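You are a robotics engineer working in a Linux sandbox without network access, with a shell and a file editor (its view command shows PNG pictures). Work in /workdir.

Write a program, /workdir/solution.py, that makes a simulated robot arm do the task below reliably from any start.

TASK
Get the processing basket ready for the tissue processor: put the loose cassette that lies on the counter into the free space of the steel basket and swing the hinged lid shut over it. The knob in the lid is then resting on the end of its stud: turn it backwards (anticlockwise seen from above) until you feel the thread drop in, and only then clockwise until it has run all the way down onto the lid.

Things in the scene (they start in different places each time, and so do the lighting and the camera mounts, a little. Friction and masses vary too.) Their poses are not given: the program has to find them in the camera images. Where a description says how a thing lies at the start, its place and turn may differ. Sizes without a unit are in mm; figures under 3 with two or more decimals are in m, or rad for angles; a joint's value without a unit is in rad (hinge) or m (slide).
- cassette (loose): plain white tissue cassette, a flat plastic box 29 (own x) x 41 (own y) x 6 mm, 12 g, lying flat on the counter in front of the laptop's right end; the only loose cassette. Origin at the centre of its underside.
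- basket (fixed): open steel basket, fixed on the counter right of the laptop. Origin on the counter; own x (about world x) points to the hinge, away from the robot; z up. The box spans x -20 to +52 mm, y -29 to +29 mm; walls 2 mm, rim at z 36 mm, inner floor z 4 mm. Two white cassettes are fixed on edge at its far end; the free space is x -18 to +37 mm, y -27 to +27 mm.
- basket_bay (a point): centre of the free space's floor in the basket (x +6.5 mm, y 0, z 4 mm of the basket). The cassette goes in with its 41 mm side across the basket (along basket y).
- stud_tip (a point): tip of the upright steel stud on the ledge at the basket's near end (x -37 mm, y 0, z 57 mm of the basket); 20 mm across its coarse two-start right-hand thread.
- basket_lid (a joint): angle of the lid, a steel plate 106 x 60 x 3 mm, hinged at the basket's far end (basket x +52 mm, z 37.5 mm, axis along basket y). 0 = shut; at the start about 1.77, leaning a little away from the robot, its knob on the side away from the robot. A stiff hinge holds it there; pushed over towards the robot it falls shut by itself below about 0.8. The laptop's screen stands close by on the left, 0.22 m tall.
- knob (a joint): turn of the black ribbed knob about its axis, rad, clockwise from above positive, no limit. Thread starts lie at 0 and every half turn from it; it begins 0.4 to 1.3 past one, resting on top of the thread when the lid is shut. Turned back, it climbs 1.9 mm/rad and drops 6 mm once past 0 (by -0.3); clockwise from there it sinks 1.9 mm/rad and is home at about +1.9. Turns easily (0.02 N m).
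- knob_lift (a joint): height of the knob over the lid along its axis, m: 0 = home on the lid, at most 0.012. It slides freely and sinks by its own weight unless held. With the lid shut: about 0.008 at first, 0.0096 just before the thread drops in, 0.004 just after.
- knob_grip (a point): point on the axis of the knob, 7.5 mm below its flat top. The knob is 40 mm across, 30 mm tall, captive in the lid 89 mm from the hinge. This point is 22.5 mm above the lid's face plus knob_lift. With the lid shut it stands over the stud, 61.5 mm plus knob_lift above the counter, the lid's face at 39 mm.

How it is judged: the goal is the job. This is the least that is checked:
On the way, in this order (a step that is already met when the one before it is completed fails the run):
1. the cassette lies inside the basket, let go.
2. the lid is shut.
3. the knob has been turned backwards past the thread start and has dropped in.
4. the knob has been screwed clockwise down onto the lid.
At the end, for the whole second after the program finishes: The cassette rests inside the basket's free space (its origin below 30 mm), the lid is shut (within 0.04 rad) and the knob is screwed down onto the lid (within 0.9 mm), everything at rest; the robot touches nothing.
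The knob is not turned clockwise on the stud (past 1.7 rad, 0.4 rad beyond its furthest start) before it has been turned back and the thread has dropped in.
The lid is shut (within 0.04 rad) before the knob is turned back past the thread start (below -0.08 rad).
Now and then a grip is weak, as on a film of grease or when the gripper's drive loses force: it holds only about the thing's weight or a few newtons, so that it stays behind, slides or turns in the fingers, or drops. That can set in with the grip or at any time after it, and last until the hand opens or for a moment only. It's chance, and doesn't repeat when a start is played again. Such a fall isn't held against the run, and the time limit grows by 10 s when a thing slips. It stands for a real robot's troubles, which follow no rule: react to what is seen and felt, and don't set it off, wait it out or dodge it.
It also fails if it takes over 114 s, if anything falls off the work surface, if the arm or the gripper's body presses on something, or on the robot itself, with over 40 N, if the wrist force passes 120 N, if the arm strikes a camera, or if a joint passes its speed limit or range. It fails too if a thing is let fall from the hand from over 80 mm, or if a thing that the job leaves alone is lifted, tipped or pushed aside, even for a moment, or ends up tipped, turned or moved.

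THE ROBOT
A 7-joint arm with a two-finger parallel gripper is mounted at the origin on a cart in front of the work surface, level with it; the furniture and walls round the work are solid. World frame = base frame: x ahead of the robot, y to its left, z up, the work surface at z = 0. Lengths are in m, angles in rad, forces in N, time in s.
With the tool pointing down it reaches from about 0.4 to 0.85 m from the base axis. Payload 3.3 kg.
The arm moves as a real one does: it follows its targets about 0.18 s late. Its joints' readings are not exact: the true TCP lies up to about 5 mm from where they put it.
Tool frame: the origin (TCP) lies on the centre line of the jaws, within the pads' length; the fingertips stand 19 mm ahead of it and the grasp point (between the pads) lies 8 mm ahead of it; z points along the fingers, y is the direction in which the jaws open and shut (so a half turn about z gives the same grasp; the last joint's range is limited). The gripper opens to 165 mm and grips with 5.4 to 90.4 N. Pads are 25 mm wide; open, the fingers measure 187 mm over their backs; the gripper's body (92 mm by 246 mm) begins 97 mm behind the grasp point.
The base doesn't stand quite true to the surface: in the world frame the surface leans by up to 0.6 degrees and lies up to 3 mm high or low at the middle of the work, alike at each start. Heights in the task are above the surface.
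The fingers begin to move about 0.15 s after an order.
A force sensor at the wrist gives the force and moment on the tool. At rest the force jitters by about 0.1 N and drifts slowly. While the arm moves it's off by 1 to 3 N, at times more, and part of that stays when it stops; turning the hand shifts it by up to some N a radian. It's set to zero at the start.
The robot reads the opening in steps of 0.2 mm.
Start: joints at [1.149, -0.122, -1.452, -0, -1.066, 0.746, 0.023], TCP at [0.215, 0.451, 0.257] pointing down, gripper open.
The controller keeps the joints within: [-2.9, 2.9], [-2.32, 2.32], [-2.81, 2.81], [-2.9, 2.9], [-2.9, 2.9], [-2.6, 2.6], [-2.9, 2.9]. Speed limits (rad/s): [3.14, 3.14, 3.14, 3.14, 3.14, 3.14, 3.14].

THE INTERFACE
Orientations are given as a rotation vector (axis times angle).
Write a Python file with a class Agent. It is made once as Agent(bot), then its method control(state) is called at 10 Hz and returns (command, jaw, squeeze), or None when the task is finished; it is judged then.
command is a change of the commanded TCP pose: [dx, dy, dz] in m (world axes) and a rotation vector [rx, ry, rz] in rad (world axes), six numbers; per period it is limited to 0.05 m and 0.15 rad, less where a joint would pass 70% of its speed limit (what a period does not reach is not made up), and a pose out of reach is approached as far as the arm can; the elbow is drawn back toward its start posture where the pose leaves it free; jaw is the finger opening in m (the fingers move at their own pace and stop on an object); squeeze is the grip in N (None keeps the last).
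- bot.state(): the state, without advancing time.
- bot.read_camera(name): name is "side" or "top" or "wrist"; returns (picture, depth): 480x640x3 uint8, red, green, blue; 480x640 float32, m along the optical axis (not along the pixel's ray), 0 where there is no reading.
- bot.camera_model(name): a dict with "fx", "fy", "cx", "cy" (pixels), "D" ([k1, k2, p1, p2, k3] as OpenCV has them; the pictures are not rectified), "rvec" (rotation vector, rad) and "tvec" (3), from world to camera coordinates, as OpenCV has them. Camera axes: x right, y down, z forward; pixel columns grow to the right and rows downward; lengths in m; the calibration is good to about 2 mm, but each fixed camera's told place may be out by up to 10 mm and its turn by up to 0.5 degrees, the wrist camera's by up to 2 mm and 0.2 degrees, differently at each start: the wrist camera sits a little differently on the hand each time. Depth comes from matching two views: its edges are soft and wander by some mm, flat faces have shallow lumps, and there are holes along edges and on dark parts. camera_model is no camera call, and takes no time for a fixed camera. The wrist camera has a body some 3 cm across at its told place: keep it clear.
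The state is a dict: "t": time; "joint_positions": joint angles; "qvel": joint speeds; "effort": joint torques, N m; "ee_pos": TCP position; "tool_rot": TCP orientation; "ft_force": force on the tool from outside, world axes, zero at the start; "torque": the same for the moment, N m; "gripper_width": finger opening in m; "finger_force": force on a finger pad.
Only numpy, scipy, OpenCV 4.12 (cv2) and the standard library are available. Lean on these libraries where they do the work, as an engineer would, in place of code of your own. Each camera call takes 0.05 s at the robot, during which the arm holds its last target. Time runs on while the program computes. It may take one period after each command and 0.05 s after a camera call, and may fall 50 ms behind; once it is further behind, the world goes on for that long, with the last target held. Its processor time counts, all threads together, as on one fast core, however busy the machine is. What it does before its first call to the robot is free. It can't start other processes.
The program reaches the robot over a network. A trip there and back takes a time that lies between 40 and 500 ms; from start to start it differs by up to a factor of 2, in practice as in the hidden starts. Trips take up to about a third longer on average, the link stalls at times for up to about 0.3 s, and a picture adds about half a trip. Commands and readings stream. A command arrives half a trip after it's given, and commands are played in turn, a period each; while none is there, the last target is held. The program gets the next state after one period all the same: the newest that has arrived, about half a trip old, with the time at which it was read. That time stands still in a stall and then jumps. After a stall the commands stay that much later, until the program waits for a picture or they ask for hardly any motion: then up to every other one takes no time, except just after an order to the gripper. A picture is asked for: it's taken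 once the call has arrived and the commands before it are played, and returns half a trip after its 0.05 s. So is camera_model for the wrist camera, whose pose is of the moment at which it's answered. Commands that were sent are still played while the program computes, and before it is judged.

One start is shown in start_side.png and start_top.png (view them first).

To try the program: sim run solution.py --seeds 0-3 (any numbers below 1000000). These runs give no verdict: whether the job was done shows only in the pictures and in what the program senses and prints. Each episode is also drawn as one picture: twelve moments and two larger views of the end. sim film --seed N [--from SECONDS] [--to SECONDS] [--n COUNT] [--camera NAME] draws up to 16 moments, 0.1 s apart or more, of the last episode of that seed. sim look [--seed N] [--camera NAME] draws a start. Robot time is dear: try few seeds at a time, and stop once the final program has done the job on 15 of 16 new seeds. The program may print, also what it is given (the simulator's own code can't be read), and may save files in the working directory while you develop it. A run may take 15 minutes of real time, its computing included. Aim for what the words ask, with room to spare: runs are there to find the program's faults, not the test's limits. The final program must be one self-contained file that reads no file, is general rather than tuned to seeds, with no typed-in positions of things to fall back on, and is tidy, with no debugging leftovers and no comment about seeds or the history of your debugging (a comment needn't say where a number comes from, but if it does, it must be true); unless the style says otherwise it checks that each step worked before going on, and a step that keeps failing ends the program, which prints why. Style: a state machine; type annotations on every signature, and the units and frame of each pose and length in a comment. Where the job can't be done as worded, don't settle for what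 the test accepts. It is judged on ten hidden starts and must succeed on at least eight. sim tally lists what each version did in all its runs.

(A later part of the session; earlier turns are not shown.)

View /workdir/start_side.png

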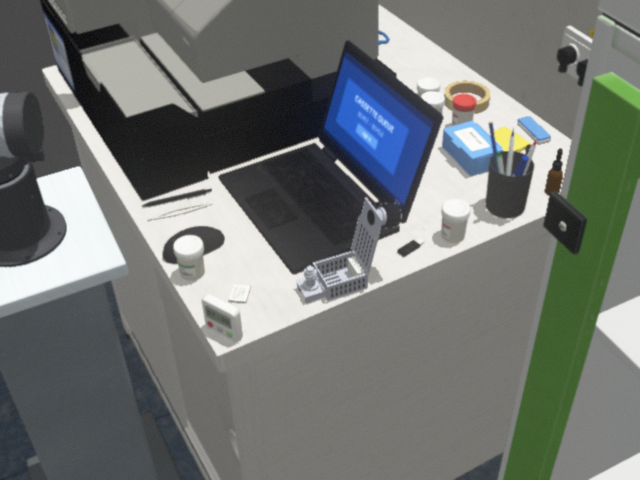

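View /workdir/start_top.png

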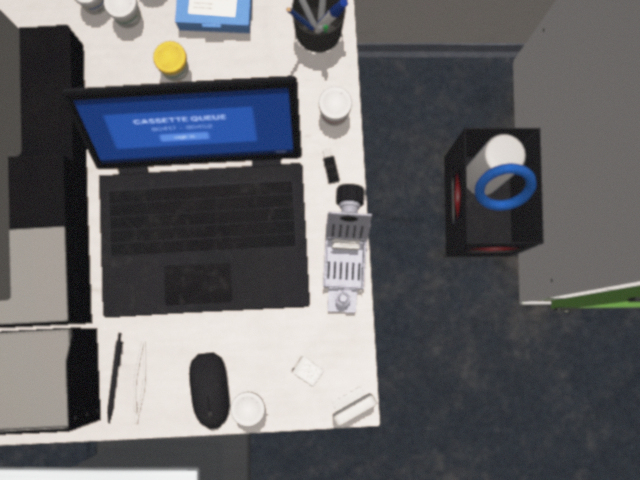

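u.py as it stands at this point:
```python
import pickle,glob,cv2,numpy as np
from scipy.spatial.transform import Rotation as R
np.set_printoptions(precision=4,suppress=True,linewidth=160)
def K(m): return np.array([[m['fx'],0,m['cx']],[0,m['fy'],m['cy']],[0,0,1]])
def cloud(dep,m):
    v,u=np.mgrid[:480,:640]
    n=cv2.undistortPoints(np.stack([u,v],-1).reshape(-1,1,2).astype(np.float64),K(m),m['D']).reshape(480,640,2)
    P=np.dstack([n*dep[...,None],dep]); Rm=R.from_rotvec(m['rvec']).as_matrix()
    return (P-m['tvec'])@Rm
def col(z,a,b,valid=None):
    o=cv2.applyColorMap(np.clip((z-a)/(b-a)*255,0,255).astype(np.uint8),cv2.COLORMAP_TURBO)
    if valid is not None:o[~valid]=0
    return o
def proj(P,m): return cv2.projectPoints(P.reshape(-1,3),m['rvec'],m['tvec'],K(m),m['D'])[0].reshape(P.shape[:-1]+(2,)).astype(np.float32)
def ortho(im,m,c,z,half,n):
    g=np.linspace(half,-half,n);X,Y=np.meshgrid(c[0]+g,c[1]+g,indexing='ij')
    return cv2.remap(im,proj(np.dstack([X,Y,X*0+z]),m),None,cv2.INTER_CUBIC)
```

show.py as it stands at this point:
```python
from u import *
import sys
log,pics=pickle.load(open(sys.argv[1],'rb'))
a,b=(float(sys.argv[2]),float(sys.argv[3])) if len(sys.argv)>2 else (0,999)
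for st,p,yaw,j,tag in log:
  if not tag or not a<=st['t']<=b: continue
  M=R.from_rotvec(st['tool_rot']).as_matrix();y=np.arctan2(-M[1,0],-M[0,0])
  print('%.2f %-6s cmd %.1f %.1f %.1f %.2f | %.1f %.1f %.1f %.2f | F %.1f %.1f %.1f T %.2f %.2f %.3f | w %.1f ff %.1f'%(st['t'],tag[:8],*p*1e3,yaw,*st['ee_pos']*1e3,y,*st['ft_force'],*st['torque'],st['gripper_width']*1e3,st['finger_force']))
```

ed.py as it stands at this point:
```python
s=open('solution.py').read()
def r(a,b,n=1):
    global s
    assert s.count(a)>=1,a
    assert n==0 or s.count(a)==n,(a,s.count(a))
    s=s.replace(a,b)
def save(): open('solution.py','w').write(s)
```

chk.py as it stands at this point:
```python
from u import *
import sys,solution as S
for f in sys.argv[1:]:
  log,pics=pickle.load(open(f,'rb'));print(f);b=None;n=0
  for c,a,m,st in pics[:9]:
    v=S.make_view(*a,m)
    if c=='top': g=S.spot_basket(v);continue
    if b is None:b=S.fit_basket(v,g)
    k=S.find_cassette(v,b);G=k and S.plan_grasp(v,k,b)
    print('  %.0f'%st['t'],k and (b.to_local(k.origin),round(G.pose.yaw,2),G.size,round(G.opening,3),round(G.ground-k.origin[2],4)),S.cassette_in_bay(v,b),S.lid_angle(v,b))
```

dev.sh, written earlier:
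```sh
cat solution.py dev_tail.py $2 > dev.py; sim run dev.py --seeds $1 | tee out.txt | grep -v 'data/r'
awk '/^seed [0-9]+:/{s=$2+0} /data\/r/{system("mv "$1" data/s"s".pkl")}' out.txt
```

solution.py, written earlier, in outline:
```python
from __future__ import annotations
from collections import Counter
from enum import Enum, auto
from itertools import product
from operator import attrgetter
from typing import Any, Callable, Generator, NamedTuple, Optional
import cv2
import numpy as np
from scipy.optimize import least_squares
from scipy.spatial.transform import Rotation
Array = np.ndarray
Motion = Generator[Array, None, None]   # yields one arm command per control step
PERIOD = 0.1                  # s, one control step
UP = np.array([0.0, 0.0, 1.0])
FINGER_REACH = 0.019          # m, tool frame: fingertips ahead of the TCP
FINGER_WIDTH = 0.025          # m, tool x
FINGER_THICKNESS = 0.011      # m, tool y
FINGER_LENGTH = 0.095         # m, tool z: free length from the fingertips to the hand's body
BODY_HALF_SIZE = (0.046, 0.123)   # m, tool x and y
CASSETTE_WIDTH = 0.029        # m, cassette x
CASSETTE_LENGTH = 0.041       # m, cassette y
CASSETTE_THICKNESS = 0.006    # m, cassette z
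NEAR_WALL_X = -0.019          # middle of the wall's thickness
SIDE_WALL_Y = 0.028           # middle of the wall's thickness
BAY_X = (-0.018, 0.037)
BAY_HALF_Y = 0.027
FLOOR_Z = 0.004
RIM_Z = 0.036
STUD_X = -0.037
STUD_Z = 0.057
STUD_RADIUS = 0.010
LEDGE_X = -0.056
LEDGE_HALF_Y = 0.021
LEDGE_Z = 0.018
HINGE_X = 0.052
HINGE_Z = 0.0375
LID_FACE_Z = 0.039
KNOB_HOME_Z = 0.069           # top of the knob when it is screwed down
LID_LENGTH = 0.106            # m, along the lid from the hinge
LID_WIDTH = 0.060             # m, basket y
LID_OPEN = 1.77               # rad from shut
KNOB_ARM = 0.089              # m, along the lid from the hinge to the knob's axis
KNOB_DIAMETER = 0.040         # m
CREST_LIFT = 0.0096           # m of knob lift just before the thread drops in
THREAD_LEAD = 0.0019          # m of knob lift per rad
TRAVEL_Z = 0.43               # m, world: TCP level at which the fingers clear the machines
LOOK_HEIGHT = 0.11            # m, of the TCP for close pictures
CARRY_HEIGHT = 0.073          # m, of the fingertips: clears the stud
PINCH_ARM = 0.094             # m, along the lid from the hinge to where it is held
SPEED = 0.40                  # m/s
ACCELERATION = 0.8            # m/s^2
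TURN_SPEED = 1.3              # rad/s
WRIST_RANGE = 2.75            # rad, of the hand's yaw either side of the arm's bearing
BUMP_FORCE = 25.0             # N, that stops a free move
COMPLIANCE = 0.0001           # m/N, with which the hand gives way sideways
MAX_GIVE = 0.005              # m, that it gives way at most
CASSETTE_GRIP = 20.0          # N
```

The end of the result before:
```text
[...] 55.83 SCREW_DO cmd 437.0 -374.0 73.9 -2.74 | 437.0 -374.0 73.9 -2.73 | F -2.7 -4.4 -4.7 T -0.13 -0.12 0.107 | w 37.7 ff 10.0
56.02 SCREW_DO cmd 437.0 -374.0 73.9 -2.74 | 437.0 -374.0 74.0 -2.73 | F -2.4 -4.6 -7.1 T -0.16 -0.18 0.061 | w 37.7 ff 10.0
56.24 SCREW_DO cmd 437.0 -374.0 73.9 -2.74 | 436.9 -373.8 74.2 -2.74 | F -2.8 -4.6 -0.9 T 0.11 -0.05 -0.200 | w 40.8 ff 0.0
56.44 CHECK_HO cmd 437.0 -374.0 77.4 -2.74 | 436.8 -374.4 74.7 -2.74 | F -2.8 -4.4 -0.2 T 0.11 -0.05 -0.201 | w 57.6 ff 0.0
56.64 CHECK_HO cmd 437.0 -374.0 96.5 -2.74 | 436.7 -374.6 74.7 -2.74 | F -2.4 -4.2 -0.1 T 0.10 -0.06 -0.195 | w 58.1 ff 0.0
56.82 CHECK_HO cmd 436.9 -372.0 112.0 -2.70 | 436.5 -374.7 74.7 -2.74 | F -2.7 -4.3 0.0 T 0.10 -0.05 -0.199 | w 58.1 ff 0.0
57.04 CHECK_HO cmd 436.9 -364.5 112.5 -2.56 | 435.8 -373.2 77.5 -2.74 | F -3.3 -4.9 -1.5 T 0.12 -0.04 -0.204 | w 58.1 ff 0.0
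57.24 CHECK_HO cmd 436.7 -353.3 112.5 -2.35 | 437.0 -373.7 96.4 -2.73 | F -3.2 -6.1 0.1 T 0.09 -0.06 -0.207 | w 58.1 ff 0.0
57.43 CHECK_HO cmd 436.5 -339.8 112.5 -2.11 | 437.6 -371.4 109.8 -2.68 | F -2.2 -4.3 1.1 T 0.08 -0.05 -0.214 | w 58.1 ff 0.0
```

```bash
cd /workdir; cat > foot.py <<'E'
from u import *
import solution as S
log,pics=pickle.load(open('data/s109.pkl','rb'))
V=[S.make_view(*a,m) for c,a,m,st in pics[:4]]
b=S.fit_basket(V[2],S.spot_basket(V[0]));v=V[3];k=S.find_cassette(v,b);G=S.plan_grasp(v,k,b);print(G)
L=G.pose.to_local(v.points).reshape(-1,3);h=v.height.ravel();ok=(abs(L[:,:2])<.06).all(1)&(h<.08)
im=np.zeros((720,720,3),np.uint8);C=col(h[ok][None],-.003,.025)[0]
for p,c in zip(L[ok],C): cv2.circle(im,(int(360-p[1]*6e3),int(360-p[0]*6e3)),3,c.tolist(),-1)
for s in(1,-1): cv2.rectangle(im,(int(360+s*G.opening*3e3),285),(int(360+s*(G.opening*3e3+66)),435),(255,255,255),1)
cv2.imwrite('pics/m.png',np.hstack([im,cv2.resize(pics[3][1][0][:240,200:440,::-1],None,fx=3,fy=3)]))
E
python3 foot.py; sim tally | tail -4; python3 show.py data/s109.pkl 18.4 20.5|awk 'NR%2'
```

View /workdir/pics/m.png

```text
Grasp(pose=Frame(origin=array([ 0.3454, -0.3393,  0.0075]), yaw=-1.1001523084180562), offset=0.0, size=0.041, opening=0.057, ground=0.0030799806986227083)
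version 9, dev.py: 1 runs, on seeds 5; peak wrist force 17 N, highest fall 15 mm, largest shift of a thing to be left alone 0 mm
version 10, dev.py: 1 runs, on seeds 7; peak wrist force 17 N, highest fall 38 mm, largest shift of a thing to be left alone 0 mm
version 11, solution.py as it stands: 10 runs, on seeds 100-109; peak wrist force 22 N, highest fall 27 mm, largest shift of a thing to be left alone 0 mm
version 12, dev.py: 2 runs, on seeds 105,109; peak wrist force 20 N, highest fall 25 mm, largest shift of a thing to be left alone 0 mm
18.46 LOAD_CAS cmd 345.4 -339.3 20.9 -1.10 | 345.4 -339.6 19.1 -1.10 | F 1.0 0.8 5.6 T -0.08 0.41 -0.043 | w 57.0 ff 2.6
18.62 LOAD_CAS cmd 345.4 -339.3 20.9 -1.10 | 345.5 -339.6 19.2 -1.10 | F 0.9 0.7 5.6 T -0.07 0.41 -0.038 | w 57.0 ff 2.6
18.84 LOAD_CAS cmd 345.4 -339.3 20.9 -1.10 | 345.5 -339.6 19.1 -1.10 | F 1.0 0.7 5.5 T -0.10 0.39 -0.039 | w 57.0 ff 2.6
19.04 LOAD_CAS cmd 345.4 -339.3 20.9 -1.10 | 344.4 -340.2 19.1 -1.10 | F -0.0 0.4 2.4 T -0.01 0.44 -0.039 | w 52.7 ff 1.5
19.26 LOAD_CAS cmd 345.4 -339.3 20.9 -1.10 | 345.6 -339.6 19.2 -1.10 | F 1.3 -0.7 1.8 T -0.37 0.37 -0.017 | w 39.6 ff 20.0
19.43 LOAD_CAS cmd 345.4 -339.3 34.0 -1.10 | 346.3 -339.2 19.4 -1.10 | F 2.5 0.8 0.1 T 0.01 0.01 -0.026 | w 39.6 ff 20.0
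19.65 LOAD_CAS cmd 345.4 -339.3 61.9 -1.10 | 346.1 -338.9 20.2 -1.10 | F 2.6 0.7 0.1 T 0.00 0.00 -0.027 | w 39.6 ff 20.0
19.85 LOAD_CAS cmd 345.4 -339.3 87.3 -1.10 | 346.0 -338.8 22.8 -1.10 | F 2.4 0.8 -0.9 T 0.01 -0.00 -0.026 | w 39.6 ff 20.0
20.06 LOAD_CAS cmd 345.4 -339.3 94.4 -1.10 | 346.2 -338.9 40.1 -1.10 | F 2.6 2.2 -1.9 T 0.01 -0.01 -0.025 | w 39.6 ff 20.0
20.27 LOAD_CAS cmd 345.4 -339.3 94.4 -1.10 | 346.3 -339.8 68.3 -1.10 | F 2.4 0.1 1.8 T 0.00 0.00 -0.025 | w 39.6 ff 20.0
20.29 LOAD_CAS cmd 345.4 -339.3 94.4 -1.10 | 346.3 -339.9 71.5 -1.10 | F 2.2 0.3 1.5 T 0.00 -0.00 -0.026 | w 39.6 ff 20.0
```

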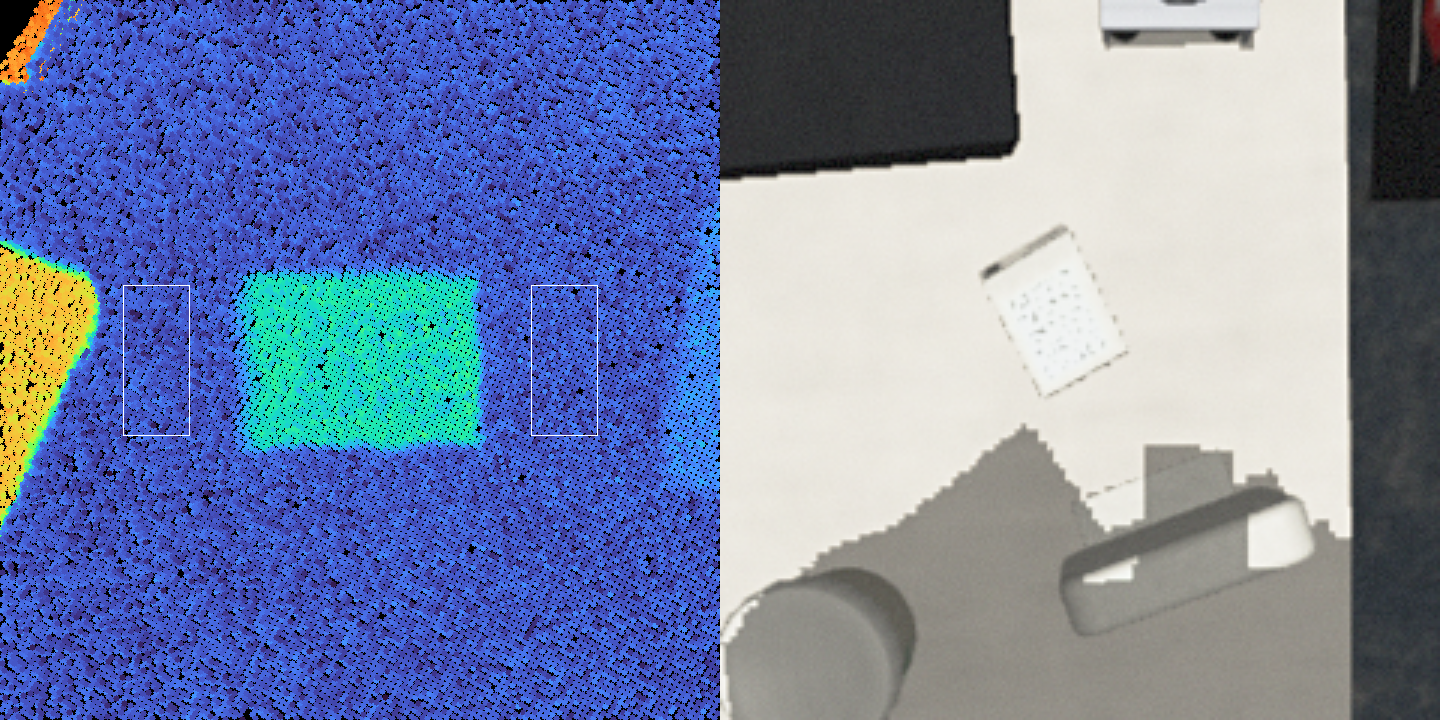

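```bash
cd /workdir; python3 - <<'E'
import ed
from ed import r,save
r("    shares = (0.0,","    margins = (0.009, 0.006, 0.003)                  # m, free round the fingers\n    shares = (0.0,")
r("slacks = (0.016, 0.007) ","slacks = (0.015, 0.009) ")
r("turn), share, slack in product(ways, shares, slacks)","turn), margin, share, slack in product(ways, margins, shares, slacks)")
r("FINGER_WIDTH / 2 + 0.003","FINGER_WIDTH / 2 + margin");r("FINGER_THICKNESS + 0.002","FINGER_THICKNESS + margin")
r("points[beneath, 2], 97)","points[beneath, 2], 99)")
r("underside + 0.004:","underside + 0.0045:")
r("self.force[2] - free > 1.5","self.force[2] - free > 2.5")
r('''        for _ in range(20):
            if self.force[2] - free < 1.0:''','''        for _ in range(10):
            if self.force[2] - free < 1.0:''')
r("arm.touch_down(touch[2] - 0.005)","arm.touch_down(touch[2] - 0.006)")
r('''        running = [arm.state["torque"][2]]           # N m, world z, while the knob runs freely
''','''        running = [(0.0, arm.state["torque"][2])]    # rad turned, N m about world z
''')
r('''            moment = arm.state["torque"][2]
            snug = snug + arm.fresh if moment > np.median(running[-15:]) + SNUG_MOMENT else 0
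            if first_yaw - arm.yaw < run:
                running.append(moment)
''','''            turned, moment = first_yaw - arm.yaw, arm.state["torque"][2]
            if turned < run:
                running.append((turned, moment))
            snug = snug + arm.fresh if moment > free_moment(running, turned) + SNUG_MOMENT else 0
''')
r('''# ---------------------------------------------------------------------------- motion
''','''def free_moment(running: list[tuple[float, float]], turned: float) -> float:
    """Moment (N m) that a freely running knob would show after this turn (rad).

    The sensor drifts as the hand turns, so the trend of the last (turn, moment) readings is
    carried on.
    """
    turns, moments = np.array(running[-10:]).T
    if np.ptp(turns) < 0.4:                          # rad, too little for a trend
        return float(np.median(moments))
    return float(np.polyval(np.polyfit(turns, moments, 1), turned))


# ---------------------------------------------------------------------------- motion
''')
r("most = run + 1.6 ","most = run + 1.4 ")
save()
E
python3 foot.py; python3 chk.py data/drop5b.pkl data/s{0,1,2,3,6,7,105}.pkl | grep -E "pkl|array"; python3 -c "
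from u import *
import solution as S
for n,l in ((0,4.7),(1,4.6),(2,4.7),(3,4.6),(5,4.5),(7,5.8),(105,4.7),(109,4.7)):
  L=[x for x in pickle.load(open(f'data/s{n}.pkl','rb'))[0] if x[4]=='SCREW_DOWN' and x[0]['gripper_width']<.04]
  y=np.unwrap([S.bearing(R.from_rotvec(x[0]['tool_rot']).apply([-1,0,0])) for x in L]);T=y[0]-y;M=[x[0]['torque'][2] for x in L];run=l/1.9
  rn=[(0,M[0])];k=0;mx=0
  for t,m in zip(T,M):
    if t<run: rn.append((t,m));mx=max(mx,m-S.free_moment(rn,t))
    k=k+1 if m>S.free_moment(rn,t)+.07 else 0
    if k>=2:break
  print(n,'snug' if k>=2 else 'none','%.2f past run; worst free excess %.3f'%(t-run,mx))
"; awk 'length>100' solution.py
```

```text
Grasp(pose=Frame(origin=array([ 0.3454, -0.3393,  0.0075]), yaw=-1.1001523084180562), offset=0.0, size=0.041, opening=0.05, ground=0.0034076199497295834)
data/drop5b.pkl
  9 (array([-0.1744,  0.0416,  0.0051]), 0.14, 0.041, 0.056, np.float64(-0.0038)) False None
  22 (array([-0.0786,  0.0128,  0.0059]), -0.29, 0.029, 0.038, np.float64(0.0086)) False 1.7074966134947775
  24 (array([-0.0798,  0.0136,  0.006 ]), -0.32, 0.029, 0.038, np.float64(0.008)) False None
  26 (array([-0.0792,  0.0126,  0.006 ]), -0.29, 0.029, 0.038, np.float64(0.0079)) False None
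  35 (array([-0.0788,  0.0132,  0.0057]), -0.3, 0.029, 0.038, np.float64(0.0091)) False 1.709941599985491
  36 (array([-0.0794,  0.0131,  0.0061]), -0.3, 0.029, 0.038, np.float64(0.0072)) False None
data/s0.pkl
  10 (array([-0.1688,  0.0736,  0.0049]), -0.81, 0.041, 0.056, np.float64(-0.0041)) False None
data/s1.pkl
  9 (array([-0.1223, -0.0145,  0.0055]), -1.59, 0.041, 0.056, np.float64(-0.0041)) False None
data/s2.pkl
  10 (array([-0.1366,  0.0482,  0.005 ]), 0.77, 0.041, 0.056, np.float64(-0.004)) False None
data/s3.pkl
  7 (array([-0.1101,  0.0931,  0.005 ]), -1.25, 0.041, 0.056, np.float64(-0.0042)) False 1.7084698413546335
  7 (array([-0.11  ,  0.0931,  0.0051]), -1.25, 0.041, 0.056, np.float64(-0.0041)) False 1.7099325315120701
  10 (array([-0.1113,  0.095 ,  0.0046]), -1.22, 0.041, 0.056, np.float64(-0.0041)) False None
  11 (array([-0.1098,  0.0944,  0.005 ]), -1.24, 0.041, 0.056, np.float64(-0.004)) False None
data/s6.pkl
  10 (array([-0.17  ,  0.0534,  0.005 ]), -0.83, 0.041, 0.056, np.float64(-0.0041)) False None
data/s7.pkl
  10 (array([-0.1417,  0.0062,  0.0054]), -0.61, 0.041, 0.056, np.float64(-0.0039)) False None
data/s105.pkl
  9 (array([-0.1091,  0.006 ,  0.0055]), -1.63, 0.041, 0.056, np.float64(0.0)) False 1.732904301962736
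  12 (array([-0.1107,  0.0015,  0.0054]), 1.13, 0.041, 0.056, np.float64(-0.0039)) False None
  46 (array([-0.1729,  0.072 ,  0.0633]), -0.46, 0.041, 0.056, np.float64(-0.009)) False -0.00622318113539087
0 snug 0.95 past run; worst free excess 0.065
1 none 0.82 past run; worst free excess 0.014
2 snug 0.90 past run; worst free excess 0.020
3 snug 0.89 past run; worst free excess 0.036
5 none 0.55 past run; worst free excess 0.016
7 snug 0.97 past run; worst free excess 0.134
105 snug 0.86 past run; worst free excess 0.024
109 snug 0.89 past run; worst free excess 0.040
```

```bash
cd /workdir; python3 - <<'E'
import ed
from ed import r,save
r("margins = (0.009, 0.006, 0.003)                  #","margins = (0.009, 0.006, 0.003, 0.001)           #")
r('''                running.append((turned, moment))
            snug = snug + arm.fresh if moment > free_moment(running, turned) + SNUG_MOMENT else 0
''','''                running.append((turned, moment))
            elif moment > free_moment(running, turned) + SNUG_MOMENT:
                snug += arm.fresh
            else:
                snug = 0
''')
r('''        face = axes[:2]
''','''        place = basket.to_local(middle)              # m, basket
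        if place[2] > RIM_Z and np.linalg.norm(place[:2]) > 0.07:
            continue                                 # the top of some other thing
        face = axes[:2]
''')
save()
E
python3 chk.py data/drop5b.pkl data/drop5.pkl data/s105.pkl | grep -E "pkl|array"; sim run solution.py --seeds 200-205 | grep -v drawn
```

```text
data/drop5b.pkl
  9 (array([-0.1744,  0.0416,  0.0051]), 0.14, 0.041, 0.056, np.float64(-0.0038)) False None
  22 (array([-0.0786,  0.0128,  0.0059]), -0.29, 0.029, 0.038, np.float64(0.0035)) False 1.7074966134947775
  24 (array([-0.0798,  0.0136,  0.006 ]), -0.32, 0.029, 0.038, np.float64(-0.0038)) False None
  26 (array([-0.0792,  0.0126,  0.006 ]), -0.29, 0.029, 0.044, np.float64(-0.0029)) False None
  35 (array([-0.0788,  0.0132,  0.0057]), -0.3, 0.029, 0.038, np.float64(0.0057)) False 1.709941599985491
  36 (array([-0.0794,  0.0131,  0.0061]), -0.3, 0.029, 0.038, np.float64(-0.0038)) False None
data/drop5.pkl
  9 (array([-0.1734,  0.0405,  0.0052]), 0.12, 0.041, 0.056, np.float64(-0.0038)) False None
  22 (array([-0.0836,  0.057 ,  0.0219]), 1.19, 0.041, 0.056, np.float64(-0.0062)) False 1.7022509415483424
  24 (array([-0.0855,  0.0582,  0.0218]), 1.18, 0.041, 0.056, np.float64(-0.0063)) False None
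  26 (array([-0.0837,  0.0569,  0.022 ]), 1.2, 0.041, 0.056, np.float64(-0.0061)) False None
  28 (array([-0.0839,  0.0606,  0.0221]), -1.63, 0.041, 0.056, np.float64(-0.0032)) False 1.71783684535273
  29 (array([-0.0841,  0.0567,  0.0216]), 1.19, 0.041, 0.056, np.float64(-0.006)) False 1.6952503227678748
data/s105.pkl
  9 (array([-0.1091,  0.006 ,  0.0055]), -0.05, 0.029, 0.038, np.float64(-0.006)) False 1.732904301962736
  12 (array([-0.1107,  0.0015,  0.0054]), 1.13, 0.041, 0.056, np.float64(-0.0039)) False None
seed 200: ran (58.42 s, 0.27 s of it while the program computed)
  peaks (forces smoothed over 0.04 s; joint_speed as a share of its limit): {'wrist_N': 22.42, 'joint_speed': 0.44}
  printed:
      8.7 s  basket at [ 0.476 -0.376  0.001] m
     10.9 s  cassette at [ 0.276 -0.332  0.005] m
     25.7 s  cassette is in the basket, lid open by 1.76 rad
     35.6 s  lid is shut (-0.001 rad), knob 8.3 mm up
     42.8 s  felt the knob give way after 1.05 rad backwards
     45.2 s  thread has dropped in, knob 4.7 mm up
     54.0 s  knob came up snug after 3.29 rad clockwise
     57.0 s  knob is home, -0.0 mm up
     57.0 s  done: cassette in the basket, lid shut, knob screwed down
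seed 201: ran (55.41 s, 0.25 s of it while the program computed)
  peaks (forces smoothed over 0.04 s; joint_speed as a share of its limit): {'wrist_N': 21.04, 'joint_speed': 0.46}
  printed:
      8.6 s  basket at [ 0.501 -0.377  0.002] m
     10.8 s  cassette at [ 0.342 -0.326  0.007] m
     24.8 s  cassette is in the basket, lid open by 1.75 rad
     34.3 s  lid is shut (-0.000 rad), knob 8.8 mm up
     40.4 s  felt the knob give way after 0.69 rad backwards
     42.6 s  thread has dropped in, knob 4.5 mm up
     51.2 s  knob came up snug after 3.31 rad clockwise
     54.0 s  knob is home, -0.1 mm up
     54.0 s  done: cassette in the basket, lid shut, knob screwed down
seed 202: ran (54.66 s, 0.31 s of it while the program computed)
  peaks (forces smoothed over 0.04 s; joint_speed as a share of its limit): {'wrist_N': 20.77, 'joint_speed': 0.35}
  printed:
      8.0 s  basket at [ 0.453 -0.377  0.002] m
     12.3 s  cassette at [ 0.334 -0.268  0.006] m
     24.9 s  cassette is in the basket, lid open by 1.72 rad
     33.9 s  lid is shut (-0.003 rad), knob 8.1 mm up
     40.4 s  felt the knob give way after 1.06 rad backwards
     42.4 s  thread has dropped in, knob 4.5 mm up
     50.6 s  knob came up snug after 3.25 rad clockwise
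     53.3 s  knob is home, -0.2 mm up
     53.3 s  done: cassette in the basket, lid shut, knob screwed down
seed 203: ran (51.83 s, 0.25 s of it while the program computed)
  peaks (forces smoothed over 0.04 s; joint_speed as a share of its limit): {'wrist_N': 19.78, 'joint_speed': 0.32}
  printed:
      8.2 s  basket at [ 0.486 -0.379  0.   ] m
     10.2 s  cassette at [ 0.335 -0.383  0.006] m
     22.0 s  cassette is in the basket, lid open by 1.72 rad
     31.2 s  lid is shut (-0.003 rad), knob 8.1 mm up
     37.7 s  felt the knob give way after 1.11 rad backwards
     39.7 s  thread has dropped in, knob 4.6 mm up
     48.0 s  knob came up snug after 3.12 rad clockwise
     50.4 s  knob is home, 0.1 mm up
     50.4 s  done: cassette in the basket, lid shut, knob screwed down
seed 204: ran (51.53 s, 0.27 s of it while the program computed)
  peaks (forces smoothed over 0.04 s; joint_speed as a share of its limit): {'wrist_N': 21.4, 'joint_speed': 0.43}
  printed:
      8.3 s  basket at [ 0.468 -0.373  0.001] m
     10.6 s  cassette at [ 0.314 -0.316  0.006] m
     22.5 s  cassette is in the basket, lid open by 1.70 rad
     31.5 s  lid is shut (-0.001 rad), knob 9.0 mm up
     37.0 s  felt the knob give way after 0.62 rad backwards
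     39.2 s  thread has dropped in, knob 4.5 mm up
     47.6 s  knob came up snug after 3.26 rad clockwise
     50.2 s  knob is home, -0.1 mm up
     50.2 s  done: cassette in the basket, lid shut, knob screwed down
seed 205: ran (54.36 s, 0.3 s of it while the program computed)
  peaks (forces smoothed over 0.04 s; joint_speed as a share of its limit): {'wrist_N': 18.97, 'joint_speed': 0.44}
  printed:
      7.6 s  basket at [ 0.497 -0.379  0.003] m
      9.7 s  cassette at [ 0.306 -0.358  0.008] m
     23.1 s  cassette is in the basket, lid open by 1.74 rad
     32.7 s  lid is shut (0.001 rad), knob 8.3 mm up
     39.4 s  felt the knob give way after 0.98 rad backwards
     41.6 s  thread has dropped in, knob 4.6 mm up
     50.1 s  knob came up snug after 3.28 rad clockwise
     52.9 s  knob is home, -0.1 mm up
     52.9 s  done: cassette in the basket, lid shut, knob screwed down
6 run
```

```bash
cd /workdir; sim run solution.py --seeds 206-210 | grep -v drawn
```

```text
seed 206: ran (52.72 s, 0.17 s of it while the program computed)
  peaks (forces smoothed over 0.04 s; joint_speed as a share of its limit): {'wrist_N': 22.12, 'joint_speed': 0.33}
  printed:
      7.5 s  basket at [ 0.492 -0.378  0.001] m
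      9.5 s  cassette at [ 0.354 -0.359  0.006] m
     22.3 s  cassette is in the basket, lid open by 1.79 rad
     31.6 s  lid is shut (-0.002 rad), knob 7.7 mm up
     38.6 s  felt the knob give way after 1.36 rad backwards
     40.7 s  thread has dropped in, knob 4.6 mm up
     48.8 s  knob came up snug after 3.24 rad clockwise
     51.3 s  knob is home, -0.0 mm up
     51.3 s  done: cassette in the basket, lid shut, knob screwed down
seed 207: ran (54.41 s, 0.17 s of it while the program computed)
  peaks (forces smoothed over 0.04 s; joint_speed as a share of its limit): {'wrist_N': 20.6, 'joint_speed': 0.44}
  printed:
      7.5 s  basket at [ 0.451 -0.376  0.002] m
      9.5 s  cassette at [ 0.301 -0.318  0.007] m
     23.0 s  cassette is in the basket, lid open by 1.78 rad
     32.2 s  lid is shut (-0.002 rad), knob 7.7 mm up
     39.6 s  felt the knob give way after 1.35 rad backwards
     41.6 s  thread has dropped in, knob 4.5 mm up
     50.1 s  knob came up snug after 3.28 rad clockwise
     53.0 s  knob is home, -0.1 mm up
     53.0 s  done: cassette in the basket, lid shut, knob screwed down
seed 208: ran (55.5 s, 0.24 s of it while the program computed)
  peaks (forces smoothed over 0.04 s; joint_speed as a share of its limit): {'wrist_N': 20.79, 'joint_speed': 0.43}
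  printed:
      8.2 s  basket at [ 0.499 -0.377  0.003] m
     10.3 s  cassette at [ 0.321 -0.362  0.008] m
     24.3 s  cassette is in the basket, lid open by 1.79 rad
     33.8 s  lid is shut (-0.001 rad), knob 7.7 mm up
     41.2 s  felt the knob give way after 1.31 rad backwards
     43.3 s  thread has dropped in, knob 4.6 mm up
     51.5 s  knob came up snug after 3.28 rad clockwise
     54.1 s  knob is home, -0.1 mm up
     54.1 s  done: cassette in the basket, lid shut, knob screwed down
seed 209: ran (56.06 s, 0.17 s of it while the program computed)
  peaks (forces smoothed over 0.04 s; joint_speed as a share of its limit): {'wrist_N': 22.19, 'joint_speed': 0.43}
  printed:
      8.6 s  basket at [ 0.449 -0.377  0.002] m
     10.9 s  cassette at [ 0.265 -0.335  0.007] m
     25.5 s  cassette is in the basket, lid open by 1.73 rad
     34.5 s  lid is shut (0.002 rad), knob 7.9 mm up
     41.5 s  felt the knob give way after 1.25 rad backwards
     43.6 s  thread has dropped in, knob 4.6 mm up
     52.2 s  knob came up snug after 3.42 rad clockwise
     54.7 s  knob is home, -0.1 mm up
     54.7 s  done: cassette in the basket, lid shut, knob screwed down
seed 210: ran (50.02 s, 0.21 s of it while the program computed)
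  peaks (forces smoothed over 0.04 s; joint_speed as a share of its limit): {'wrist_N': 21.91, 'joint_speed': 0.37}
  printed:
      7.2 s  basket at [ 0.472 -0.379  0.002] m
      9.2 s  cassette at [ 0.295 -0.313  0.007] m
     21.2 s  cassette is in the basket, lid open by 1.70 rad
     30.3 s  lid is shut (0.000 rad), knob 8.5 mm up
     36.2 s  felt the knob give way after 0.93 rad backwards
     38.1 s  thread has dropped in, knob 4.6 mm up
     46.1 s  knob came up snug after 3.19 rad clockwise
     48.6 s  knob is home, -0.0 mm up
     48.6 s  done: cassette in the basket, lid shut, knob screwed down
5 run
```

```bash
cd /workdir; sim run solution.py --seeds 211-215 | grep -v drawn; sim tally | tail -3; python3 -c "
import cv2,glob,numpy as np
I=[cv2.resize(cv2.imread(glob.glob(f'pics/film_*_{s}.png')[0])[675:,:600],(480,360))[:260] for s in range(200,216)]
cv2.imwrite('pics/m.png',np.vstack([np.hstack(I[i:i+4]) for i in range(0,16,4)]))"
```

View /workdir/pics/m.png

```text
seed 211: ran (69.25 s, 0.28 s of it while the program computed)
  peaks (forces smoothed over 0.04 s; joint_speed as a share of its limit): {'wrist_N': 23.65, 'joint_speed': 0.36}
  printed:
      8.8 s  basket at [ 0.462 -0.379  0.001] m
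     11.0 s  cassette at [ 0.33  -0.374  0.007] m
     18.9 s  LOAD_CASSETTE failed: the cassette stayed behind
     21.4 s  CHECK_LOADED failed: the cassette does not lie in the basket
     23.5 s  cassette at [ 0.329 -0.369  0.007] m
     36.6 s  cassette is in the basket, lid open by 1.73 rad
     46.3 s  lid is shut (0.001 rad), knob 7.6 mm up
     54.1 s  felt the knob give way after 1.43 rad backwards
     56.2 s  thread has dropped in, knob 4.8 mm up
     65.1 s  knob came up snug after 3.39 rad clockwise
     67.8 s  knob is home, -0.0 mm up
     67.8 s  done: cassette in the basket, lid shut, knob screwed down
seed 212: ran (60.31 s, 0.23 s of it while the program computed)
  peaks (forces smoothed over 0.04 s; joint_speed as a share of its limit): {'wrist_N': 19.38, 'joint_speed': 0.47}
  printed:
      8.8 s  basket at [ 0.469 -0.378  0.003] m
     11.3 s  cassette at [ 0.334 -0.314  0.007] m
     26.9 s  cassette is in the basket, lid open by 1.71 rad
     37.0 s  lid is shut (-0.000 rad), knob 7.4 mm up
     44.9 s  felt the knob give way after 1.51 rad backwards
     47.1 s  thread has dropped in, knob 4.7 mm up
     55.9 s  knob came up snug after 3.33 rad clockwise
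     58.9 s  knob is home, -0.2 mm up
     58.9 s  done: cassette in the basket, lid shut, knob screwed down
seed 213: ran (52.86 s, 0.24 s of it while the program computed)
  peaks (forces smoothed over 0.04 s; joint_speed as a share of its limit): {'wrist_N': 21.47, 'joint_speed': 0.35}
  printed:
      7.3 s  basket at [ 0.476 -0.376  0.002] m
      9.2 s  cassette at [ 0.331 -0.32   0.007] m
     21.9 s  cassette is in the basket, lid open by 1.73 rad
     30.9 s  lid is shut (0.000 rad), knob 7.7 mm up
     38.0 s  felt the knob give way after 1.36 rad backwards
     40.0 s  thread has dropped in, knob 4.7 mm up
     48.7 s  knob came up snug after 3.41 rad clockwise
     51.5 s  knob is home, -0.1 mm up
     51.5 s  done: cassette in the basket, lid shut, knob screwed down
seed 214: ran (52.67 s, 0.23 s of it while the program computed)
  peaks (forces smoothed over 0.04 s; joint_speed as a share of its limit): {'wrist_N': 20.58, 'joint_speed': 0.36}
  printed:
      8.0 s  basket at [ 0.436 -0.379  0.001] m
     10.3 s  cassette at [ 0.32  -0.342  0.006] m
     22.1 s  cassette is in the basket, lid open by 1.75 rad
     31.2 s  lid is shut (-0.000 rad), knob 7.5 mm up
     38.3 s  felt the knob give way after 1.43 rad backwards
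     40.2 s  thread has dropped in, knob 4.5 mm up
     48.4 s  knob came up snug after 3.33 rad clockwise
     51.3 s  knob is home, -0.1 mm up
     51.3 s  done: cassette in the basket, lid shut, knob screwed down
seed 215: ran (52.6 s, 0.23 s of it while the program computed)
  peaks (forces smoothed over 0.04 s; joint_speed as a share of its limit): {'wrist_N': 21.07, 'joint_speed': 0.44}
  printed:
      8.2 s  basket at [ 0.495 -0.382  0.001] m
     10.2 s  cassette at [ 0.318 -0.313  0.006] m
     23.3 s  cassette is in the basket, lid open by 1.75 rad
     32.4 s  lid is shut (0.001 rad), knob 8.3 mm up
     38.6 s  felt the knob give way after 0.97 rad backwards
     40.6 s  thread has dropped in, knob 4.6 mm up
     48.6 s  knob came up snug after 3.21 rad clockwise
     51.2 s  knob is home, -0.1 mm up
     51.2 s  done: cassette in the basket, lid shut, knob screwed down
5 run
version 11, solution.py: 10 runs, on seeds 100-109; peak wrist force 22 N, highest fall 27 mm, largest shift of a thing to be left alone 0 mm
version 12, dev.py: 2 runs, on seeds 105,109; peak wrist force 20 N, highest fall 25 mm, largest shift of a thing to be left alone 0 mm
version 13, solution.py as it stands: 16 runs, on seeds 200-215; peak wrist force 24 N, highest fall 27 mm, largest shift of a thing to be left alone 0 mm
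```

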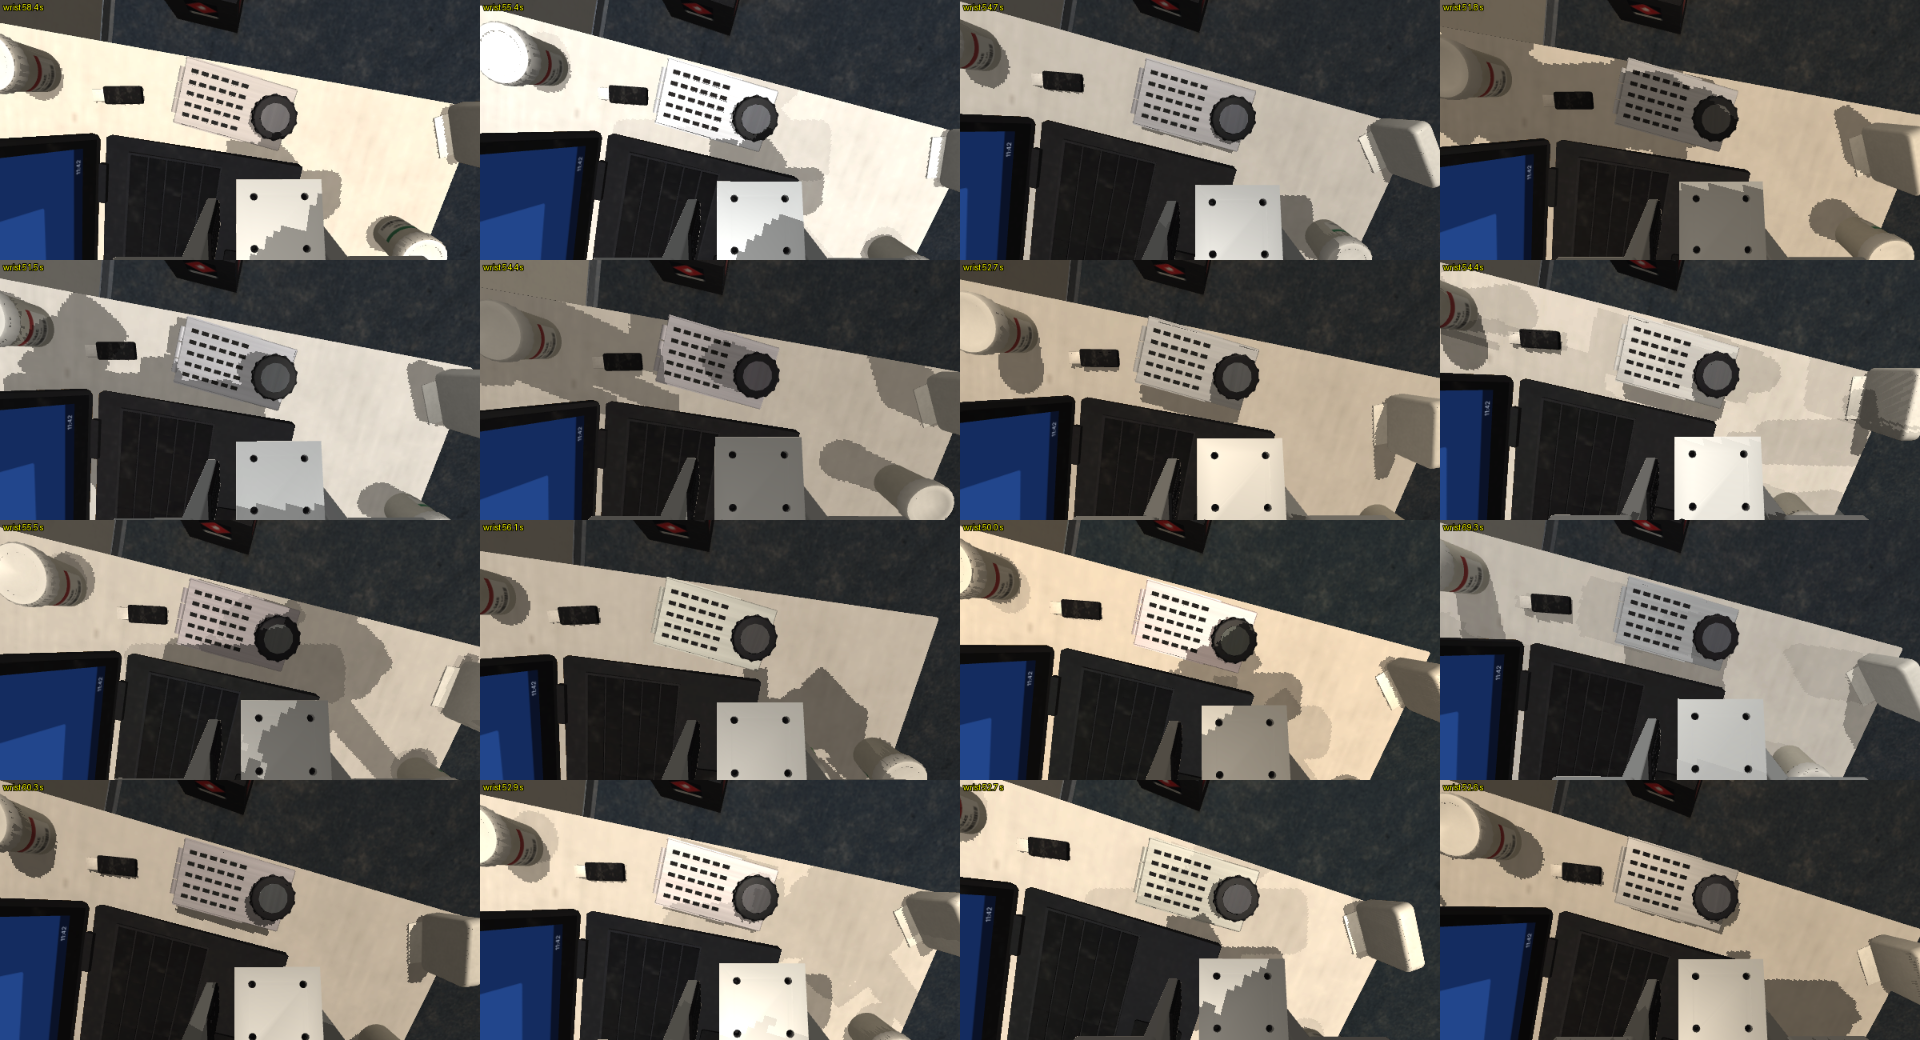

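```bash
cd /workdir; rm -rf data __pycache__ probe[012].py part_vision.py part_exp.py dev.py dev.sh dev_tail.py inj.py i.py ed.py u.py show.py pv.py stats.py rel.py chk.py foot.py out.txt; ls; grep -ciE "seed|pickle|open\(" solution.py; sim tally | tail -1
```

```text
pics
solution.py
start_side.png
start_top.png
0
version 13, solution.py as it stands: 16 runs, on seeds 200-215; peak wrist force 24 N, highest fall 27 mm, largest shift of a thing to be left alone 0 mm
```

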